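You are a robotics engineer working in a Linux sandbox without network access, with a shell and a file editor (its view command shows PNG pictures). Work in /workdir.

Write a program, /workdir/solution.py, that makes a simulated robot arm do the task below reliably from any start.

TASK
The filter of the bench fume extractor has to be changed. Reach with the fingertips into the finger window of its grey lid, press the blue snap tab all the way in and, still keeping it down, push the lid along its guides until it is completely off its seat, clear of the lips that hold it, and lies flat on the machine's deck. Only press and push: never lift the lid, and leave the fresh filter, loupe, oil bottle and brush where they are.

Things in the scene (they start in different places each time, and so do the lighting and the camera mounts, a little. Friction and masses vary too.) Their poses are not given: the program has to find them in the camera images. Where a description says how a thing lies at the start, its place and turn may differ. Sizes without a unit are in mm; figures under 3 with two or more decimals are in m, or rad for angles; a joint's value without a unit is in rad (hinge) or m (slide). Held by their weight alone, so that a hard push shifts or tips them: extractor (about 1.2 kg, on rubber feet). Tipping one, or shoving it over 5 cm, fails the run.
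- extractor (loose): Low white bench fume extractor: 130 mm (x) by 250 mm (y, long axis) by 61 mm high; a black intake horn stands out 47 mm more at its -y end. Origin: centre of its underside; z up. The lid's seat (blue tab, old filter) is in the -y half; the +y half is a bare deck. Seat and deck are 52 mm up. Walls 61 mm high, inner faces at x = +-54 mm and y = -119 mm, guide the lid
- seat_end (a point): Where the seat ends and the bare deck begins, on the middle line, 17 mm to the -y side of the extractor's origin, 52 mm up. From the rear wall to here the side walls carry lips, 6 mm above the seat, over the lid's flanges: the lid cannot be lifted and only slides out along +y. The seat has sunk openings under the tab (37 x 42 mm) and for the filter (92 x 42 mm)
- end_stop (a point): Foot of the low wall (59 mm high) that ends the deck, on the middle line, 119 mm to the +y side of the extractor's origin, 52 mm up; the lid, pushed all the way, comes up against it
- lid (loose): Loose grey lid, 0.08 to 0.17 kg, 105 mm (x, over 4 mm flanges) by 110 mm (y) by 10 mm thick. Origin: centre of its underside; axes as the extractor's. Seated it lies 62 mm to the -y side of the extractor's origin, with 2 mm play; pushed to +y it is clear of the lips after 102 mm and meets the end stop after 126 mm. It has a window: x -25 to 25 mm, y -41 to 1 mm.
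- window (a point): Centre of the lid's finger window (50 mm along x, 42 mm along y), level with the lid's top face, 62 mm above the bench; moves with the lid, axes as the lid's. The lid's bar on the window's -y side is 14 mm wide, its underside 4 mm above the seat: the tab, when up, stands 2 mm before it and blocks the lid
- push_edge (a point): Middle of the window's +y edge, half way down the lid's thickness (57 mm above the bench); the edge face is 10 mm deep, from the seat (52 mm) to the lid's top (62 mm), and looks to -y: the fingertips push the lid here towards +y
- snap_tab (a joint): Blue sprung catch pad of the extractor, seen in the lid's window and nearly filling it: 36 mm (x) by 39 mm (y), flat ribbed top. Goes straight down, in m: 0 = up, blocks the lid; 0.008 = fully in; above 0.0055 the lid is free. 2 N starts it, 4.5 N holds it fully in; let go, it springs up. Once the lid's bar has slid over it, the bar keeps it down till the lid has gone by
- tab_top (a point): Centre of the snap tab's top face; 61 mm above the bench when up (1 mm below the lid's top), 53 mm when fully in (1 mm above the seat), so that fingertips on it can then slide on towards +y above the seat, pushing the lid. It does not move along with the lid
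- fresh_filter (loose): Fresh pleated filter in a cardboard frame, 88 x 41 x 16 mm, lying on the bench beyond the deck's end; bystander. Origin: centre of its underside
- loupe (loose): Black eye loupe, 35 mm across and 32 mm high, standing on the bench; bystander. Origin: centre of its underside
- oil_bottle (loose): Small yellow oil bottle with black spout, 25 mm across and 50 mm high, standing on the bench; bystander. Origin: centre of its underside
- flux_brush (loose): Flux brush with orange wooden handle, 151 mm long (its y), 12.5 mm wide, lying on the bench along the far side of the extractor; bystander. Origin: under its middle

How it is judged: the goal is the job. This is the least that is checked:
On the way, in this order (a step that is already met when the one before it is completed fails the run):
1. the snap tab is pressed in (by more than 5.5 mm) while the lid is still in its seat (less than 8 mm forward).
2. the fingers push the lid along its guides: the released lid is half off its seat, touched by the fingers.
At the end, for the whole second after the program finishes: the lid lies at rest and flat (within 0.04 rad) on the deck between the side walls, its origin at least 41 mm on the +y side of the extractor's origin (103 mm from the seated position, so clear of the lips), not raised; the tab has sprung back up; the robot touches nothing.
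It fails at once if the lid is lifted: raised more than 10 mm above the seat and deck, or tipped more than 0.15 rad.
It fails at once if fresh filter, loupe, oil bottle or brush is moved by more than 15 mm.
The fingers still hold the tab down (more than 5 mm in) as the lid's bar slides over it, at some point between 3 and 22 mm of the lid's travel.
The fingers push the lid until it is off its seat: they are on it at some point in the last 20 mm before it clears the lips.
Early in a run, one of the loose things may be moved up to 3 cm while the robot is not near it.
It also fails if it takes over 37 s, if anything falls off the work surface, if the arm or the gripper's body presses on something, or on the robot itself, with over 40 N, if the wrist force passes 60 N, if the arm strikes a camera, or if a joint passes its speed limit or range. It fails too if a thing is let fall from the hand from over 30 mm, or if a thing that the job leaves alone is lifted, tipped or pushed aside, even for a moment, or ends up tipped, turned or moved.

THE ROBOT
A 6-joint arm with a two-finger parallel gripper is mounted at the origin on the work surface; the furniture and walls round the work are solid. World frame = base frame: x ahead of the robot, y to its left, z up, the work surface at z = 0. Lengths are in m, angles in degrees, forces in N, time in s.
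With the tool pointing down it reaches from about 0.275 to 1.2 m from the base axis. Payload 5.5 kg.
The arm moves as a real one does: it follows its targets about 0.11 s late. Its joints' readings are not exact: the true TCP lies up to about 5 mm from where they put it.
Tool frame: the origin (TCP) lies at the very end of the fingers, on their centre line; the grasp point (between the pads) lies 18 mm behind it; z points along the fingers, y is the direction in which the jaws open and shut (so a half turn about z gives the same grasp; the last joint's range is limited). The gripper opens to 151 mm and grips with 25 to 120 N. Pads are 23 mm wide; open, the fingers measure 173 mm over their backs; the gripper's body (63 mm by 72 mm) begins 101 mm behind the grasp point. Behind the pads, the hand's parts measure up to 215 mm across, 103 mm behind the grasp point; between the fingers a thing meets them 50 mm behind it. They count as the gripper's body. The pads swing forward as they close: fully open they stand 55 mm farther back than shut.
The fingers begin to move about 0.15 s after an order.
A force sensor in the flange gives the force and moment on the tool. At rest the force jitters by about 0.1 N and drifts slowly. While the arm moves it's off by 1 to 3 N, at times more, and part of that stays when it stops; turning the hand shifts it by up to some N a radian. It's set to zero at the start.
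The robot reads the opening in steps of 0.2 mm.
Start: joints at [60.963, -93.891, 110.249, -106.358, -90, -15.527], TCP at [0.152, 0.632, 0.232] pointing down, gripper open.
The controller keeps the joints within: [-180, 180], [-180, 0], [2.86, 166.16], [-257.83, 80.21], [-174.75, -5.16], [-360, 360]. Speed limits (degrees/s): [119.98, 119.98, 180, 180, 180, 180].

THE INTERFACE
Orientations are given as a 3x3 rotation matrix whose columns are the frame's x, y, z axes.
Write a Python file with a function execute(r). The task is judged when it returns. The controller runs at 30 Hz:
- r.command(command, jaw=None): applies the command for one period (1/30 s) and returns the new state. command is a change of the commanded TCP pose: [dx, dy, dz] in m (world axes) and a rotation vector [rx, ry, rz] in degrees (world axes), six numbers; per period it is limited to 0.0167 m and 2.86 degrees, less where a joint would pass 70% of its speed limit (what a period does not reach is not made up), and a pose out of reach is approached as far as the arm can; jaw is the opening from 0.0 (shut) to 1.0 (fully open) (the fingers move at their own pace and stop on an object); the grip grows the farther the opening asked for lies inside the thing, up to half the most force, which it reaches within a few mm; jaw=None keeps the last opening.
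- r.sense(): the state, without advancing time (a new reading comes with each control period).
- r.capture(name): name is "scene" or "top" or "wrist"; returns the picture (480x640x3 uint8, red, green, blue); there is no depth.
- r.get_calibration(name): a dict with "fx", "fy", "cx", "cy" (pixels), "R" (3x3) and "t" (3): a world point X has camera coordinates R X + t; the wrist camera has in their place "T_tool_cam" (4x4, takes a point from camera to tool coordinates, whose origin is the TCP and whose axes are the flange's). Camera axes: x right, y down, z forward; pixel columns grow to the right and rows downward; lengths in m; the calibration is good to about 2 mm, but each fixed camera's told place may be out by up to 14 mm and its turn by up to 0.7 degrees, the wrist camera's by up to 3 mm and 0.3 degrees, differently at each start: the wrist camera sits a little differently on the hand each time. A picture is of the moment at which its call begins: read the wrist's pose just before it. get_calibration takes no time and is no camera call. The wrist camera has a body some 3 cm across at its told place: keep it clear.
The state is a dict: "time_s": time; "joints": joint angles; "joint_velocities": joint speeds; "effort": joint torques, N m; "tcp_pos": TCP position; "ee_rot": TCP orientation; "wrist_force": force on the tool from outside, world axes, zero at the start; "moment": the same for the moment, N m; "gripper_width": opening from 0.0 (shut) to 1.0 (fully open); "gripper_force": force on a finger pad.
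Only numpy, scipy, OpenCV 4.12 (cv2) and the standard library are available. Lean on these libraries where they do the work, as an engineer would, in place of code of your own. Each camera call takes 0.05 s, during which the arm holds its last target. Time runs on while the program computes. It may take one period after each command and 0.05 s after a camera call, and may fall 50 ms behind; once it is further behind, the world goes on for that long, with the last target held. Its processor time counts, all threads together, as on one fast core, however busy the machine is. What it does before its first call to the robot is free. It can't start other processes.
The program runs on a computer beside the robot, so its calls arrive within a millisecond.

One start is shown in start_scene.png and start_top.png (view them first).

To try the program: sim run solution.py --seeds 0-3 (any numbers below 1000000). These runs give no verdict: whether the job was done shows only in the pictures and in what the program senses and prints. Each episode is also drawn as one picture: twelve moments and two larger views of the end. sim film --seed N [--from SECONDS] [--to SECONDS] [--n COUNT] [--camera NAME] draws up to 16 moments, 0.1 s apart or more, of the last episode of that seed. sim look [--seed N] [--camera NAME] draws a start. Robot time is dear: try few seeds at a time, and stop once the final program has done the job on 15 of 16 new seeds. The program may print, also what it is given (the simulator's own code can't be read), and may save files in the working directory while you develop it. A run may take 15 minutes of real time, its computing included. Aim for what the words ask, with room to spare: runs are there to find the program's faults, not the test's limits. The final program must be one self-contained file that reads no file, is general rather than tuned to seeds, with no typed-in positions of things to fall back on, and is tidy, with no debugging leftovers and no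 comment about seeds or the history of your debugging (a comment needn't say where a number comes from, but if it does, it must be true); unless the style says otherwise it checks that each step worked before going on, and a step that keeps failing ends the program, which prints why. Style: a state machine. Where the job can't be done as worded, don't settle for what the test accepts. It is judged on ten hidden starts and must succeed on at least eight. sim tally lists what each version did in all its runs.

View /workdir/start_scene.png

View /workdir/start_top.png

```bash
cd /workdir; ls -la; sim --help; sim run --help; sim look --help; sim film --help; nproc; python3 -c "import cv2,scipy;print(cv2.__version__,scipy.__version__)"
```

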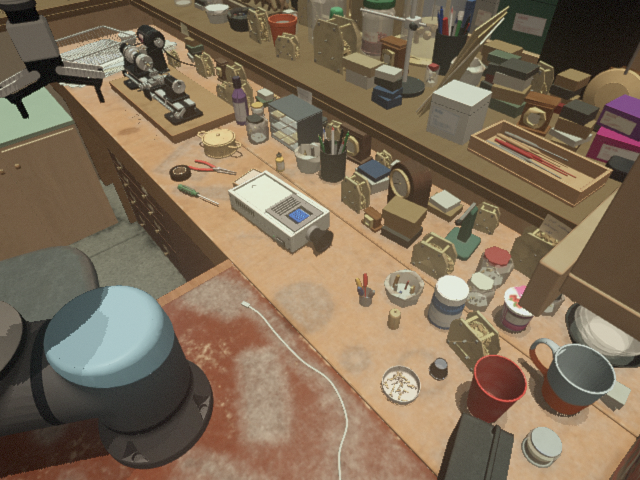

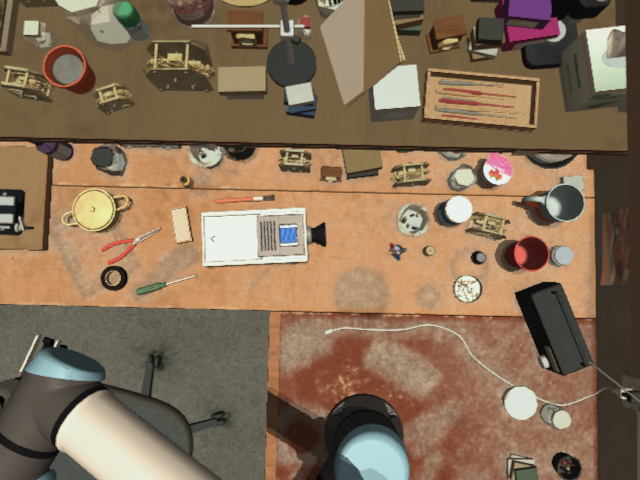

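```text
total 956
drwxr-xr-x  3 agent agent   4096 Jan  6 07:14 .
drwxr-xr-x 23 root  root    4096 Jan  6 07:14 ..
drwxr-xr-x  2 agent agent   4096 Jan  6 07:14 pics
-rw-r--r--  1 agent agent 536333 Jan  1  1970 start_scene.png
-rw-r--r--  1 agent agent 429007 Jan  1  1970 start_top.png
usage: sim [-h] {run,look,film,tally} ...

positional arguments:
  {run,look,film,tally}

options:
  -h, --help            show this help message and exit
usage: sim run [-h] [--seeds SEEDS] [--film] program

positional arguments:
  program

options:
  -h, --help     show this help message and exit
  --seeds SEEDS
  --film
usage: sim look [-h] [--seed SEED] [--camera CAMERA]

options:
  -h, --help       show this help message and exit
  --seed SEED
  --camera CAMERA
usage: sim film [-h] [--seed SEED] [--from START] [--to STOP] [--n N]
                [--camera CAMERA]

options:
  -h, --help       show this help message and exit
  --seed SEED
  --from START
  --to STOP
  --n N
  --camera CAMERA
4
4.12.0 1.16.1
```

```bash
cd /workdir; for s in 1 2 3 4 5 6; do sim look --seed $s --camera top; done; sim look --seed 1 --camera wrist; ls pics
```

```text
picture: /workdir/pics/look_1.png
picture: /workdir/pics/look_2.png
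picture: /workdir/pics/look_3.png
picture: /workdir/pics/look_4.png
picture: /workdir/pics/look_5.png
picture: /workdir/pics/look_6.png
picture: /workdir/pics/look_7.png
look_1.png
look_2.png
look_3.png
look_4.png
look_5.png
look_6.png
look_7.png
```

```bash
cd /workdir; python3 -c "
import cv2,numpy as np
a=[cv2.imread(f'pics/look_{i}.png') for i in range(1,7)]
print(a[0].shape)
cv2.imwrite('m.png',np.vstack([np.hstack(a[0:2]),np.hstack(a[2:4]),np.hstack(a[4:6])]))"
```

View /workdir/m.png

View /workdir/pics/look_7.png

```text
(480, 640, 3)
```

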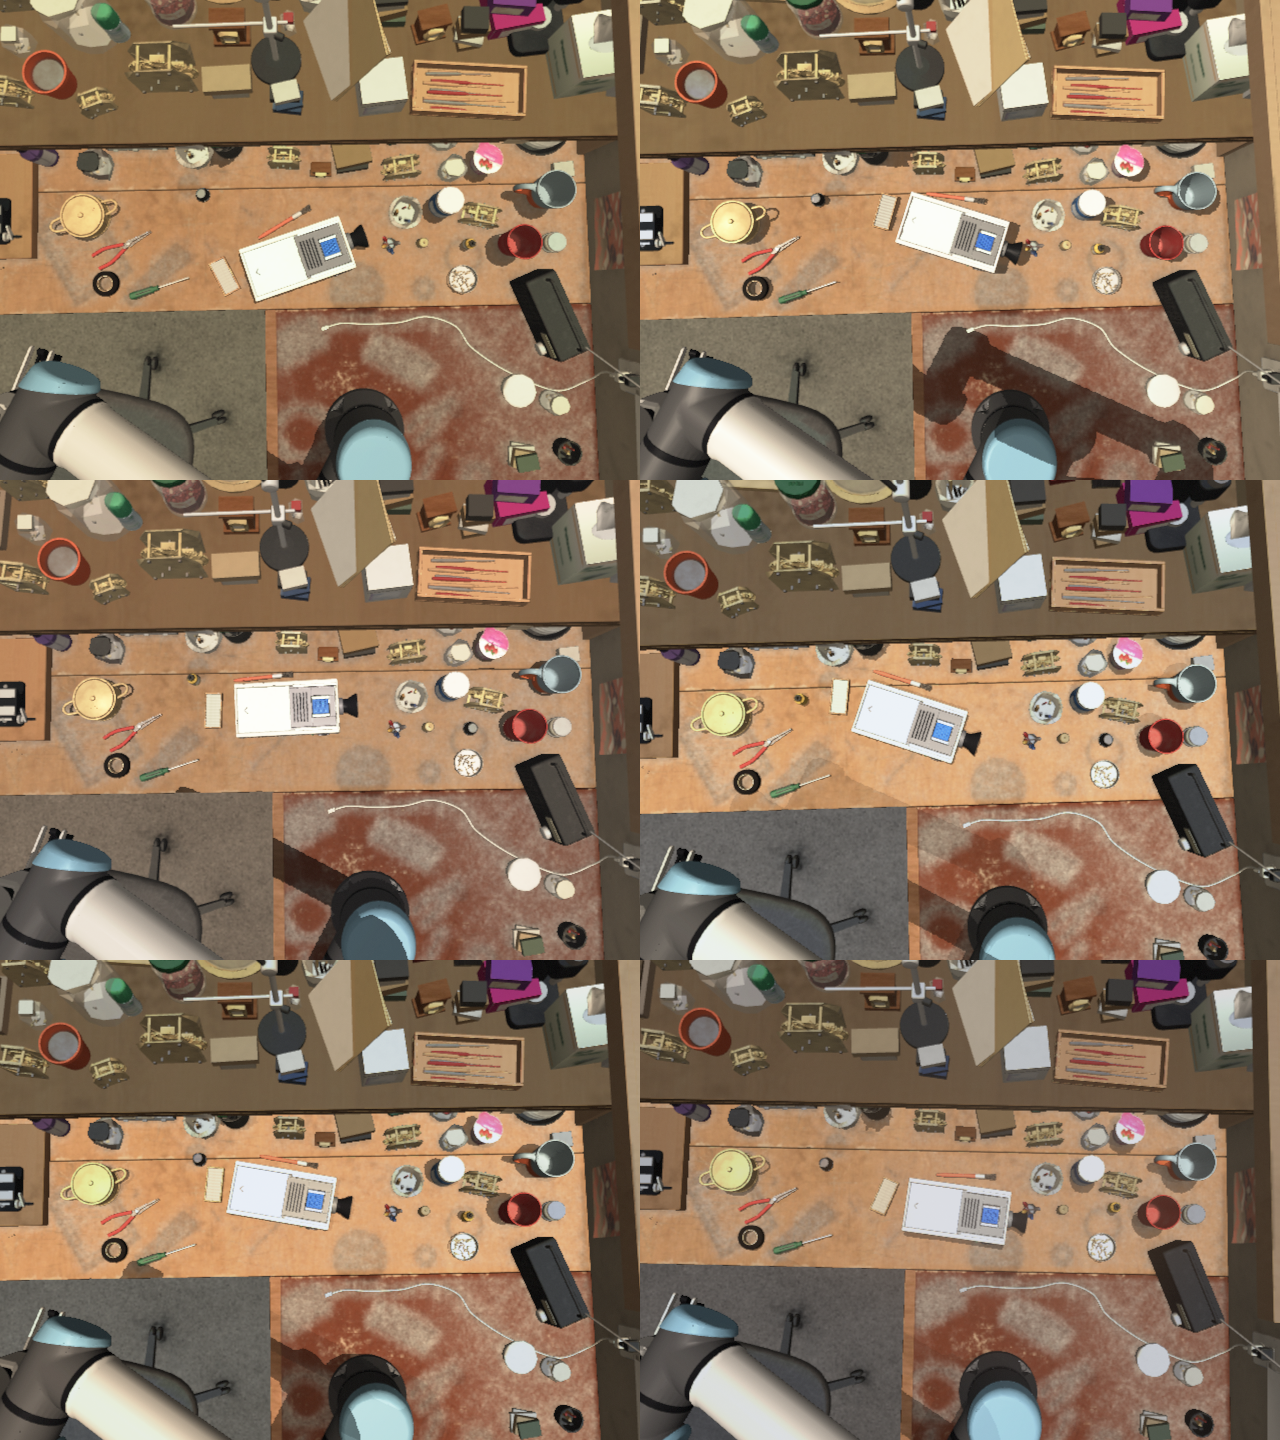

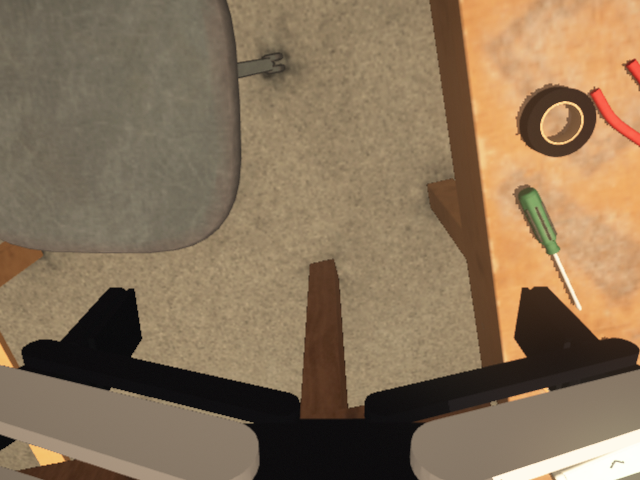

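```bash
cd /workdir; mkdir -p d; cat > probe.py <<'E'
import numpy as np, cv2, pickle
np.set_printoptions(precision=4,suppress=True)
def execute(r):
    s=r.sense(); print(s)
    D={}
    for n in ('top','scene','wrist'):
        c=r.get_calibration(n); print(n,c); D[n]=(c,r.capture(n))
    for i in range(75):
        s=r.command([0]*6,0.0)
        if i%6==0: print(s['time_s'],s['gripper_width'],s['gripper_force'],s['tcp_pos'],s['wrist_force'])
    D['closed']=r.capture('wrist'); D['sc2']=r.capture('scene')
    pickle.dump(D,open('/workdir/d/probe.pkl','wb'))
    cv2.imwrite('/workdir/d/closed.png',np.hstack([D['closed'],D['sc2']])[...,::-1])
E
sim run probe.py --seeds 1
```

View /workdir/d/closed.png

```text
seed 1: ran (4.05 s)
  peaks (forces smoothed over 0.04 s; joint_speed as a share of its limit): {'wrist_N': 0.24, 'joint_speed': 0.0}
  printed:
    {'time_s': 0.0, 'joints': array([  60.9628,  -93.8905,  110.2486, -106.3583,  -90.0001,  -15.527 ]), 'joint_velocities': array([-0.0304,  0.037 , -0.1282, -0.0325,  0.2367,  0.1513]), 'effort': array([  0.0161, -40.3944, -47.1602,  -4.5255,   0.0269,   0.0144]), 'tcp_pos': array([0.1519, 0.632 , 0.232 ]), 'ee_rot': array([[ 0.2336,  0.9723,  0.    ],
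           [ 0.9723, -0.2336,  0.    ],
           [ 0.    ,  0.    , -1.    ]]), 'wrist_force': array([0., 0., 0.]), 'moment': array([0.0099, 0.0066, 0.0037]), 'gripper_force': 0.0, 'gripper_width': 0.9994827586206897}
    top {'fx': 557.7589514162339, 'fy': 557.7589514162339, 'cx': 321.00863717408953, 'cy': 237.22887322572734, 'R': array([[-0.019 , -0.9998,  0.0002],
           [-0.9983,  0.019 , -0.0553],
           [ 0.0553, -0.0013, -0.9985]]), 't': array([0.1206, 0.4508, 1.3476])}
    scene {'fx': 426.35654703996937, 'fy': 426.35654703996937, 'cx': 318.53597683357793, 'cy': 230.45087323919861, 'R': array([[ 0.7618, -0.6477, -0.004 ],
           [-0.4462, -0.5204, -0.7281],
           [ 0.4695,  0.5565, -0.6855]]), 't': array([-0.3076,  0.3289,  0.746 ])}
    wrist {'fx': 479.57870932320816, 'fy': 479.57870932320816, 'cx': 320.9208273979292, 'cy': 232.8833679421528, 'T_tool_cam': array([[-0.0002, -0.9366, -0.3505,  0.0953],
           [ 1.    , -0.0003,  0.0003, -0.0042],
           [-0.0003, -0.3505,  0.9366, -0.224 ],
           [ 0.    ,  0.    ,  0.    ,  1.    ]])}
    0.1833 0.9994827586206897 0.0 [0.1519 0.632  0.232 ] [0.044  0.0731 0.0662]
    0.3833 0.9467241379310346 0.0 [0.1519 0.632  0.232 ] [ 0.0386  0.0959 -0.158 ]
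    0.5833 0.7474137931034484 0.0 [0.1519 0.632  0.232 ] [-0.034   0.0606 -0.0489]
    0.7833 0.4982758620689655 0.0 [0.1519 0.632  0.232 ] [-0.0225  0.1228 -0.1794]
    0.9833 0.28577586206896555 0.0 [0.1519 0.632  0.232 ] [-0.0978  0.1675 -0.1389]
    1.1833 0.07474137931034483 0.0 [0.1519 0.632  0.232 ] [-0.0524  0.1951  0.0581]
    1.3833 0.0 0.0 [0.1519 0.632  0.232 ] [-0.0375  0.1547  0.0231]
    1.5833 0.0 0.0 [0.1519 0.632  0.232 ] [-0.1227 -0.0061  0.1512]
    1.7833 -0.0 0.0 [0.1519 0.632  0.232 ] [-0.0082  0.0578 -0.0525]
    1.9833 -0.0 0.0 [0.1519 0.632  0.232 ] [-0.0266  0.0607  0.0593]
    2.1833 0.0 0.0 [0.1519 0.632  0.232 ] [-0.0963  0.1705 -0.127 ]
    2.3833 0.0 0.0 [0.1519 0.632  0.232 ] [ 0.0601 -0.0153 -0.0145]
    2.5833 0.0 0.0 [0.1519 0.632  0.232 ] [-0.1586  0.108   0.1252]
seed 1 drawn, picture: /workdir/pics/film_1_1.png
1 run
```

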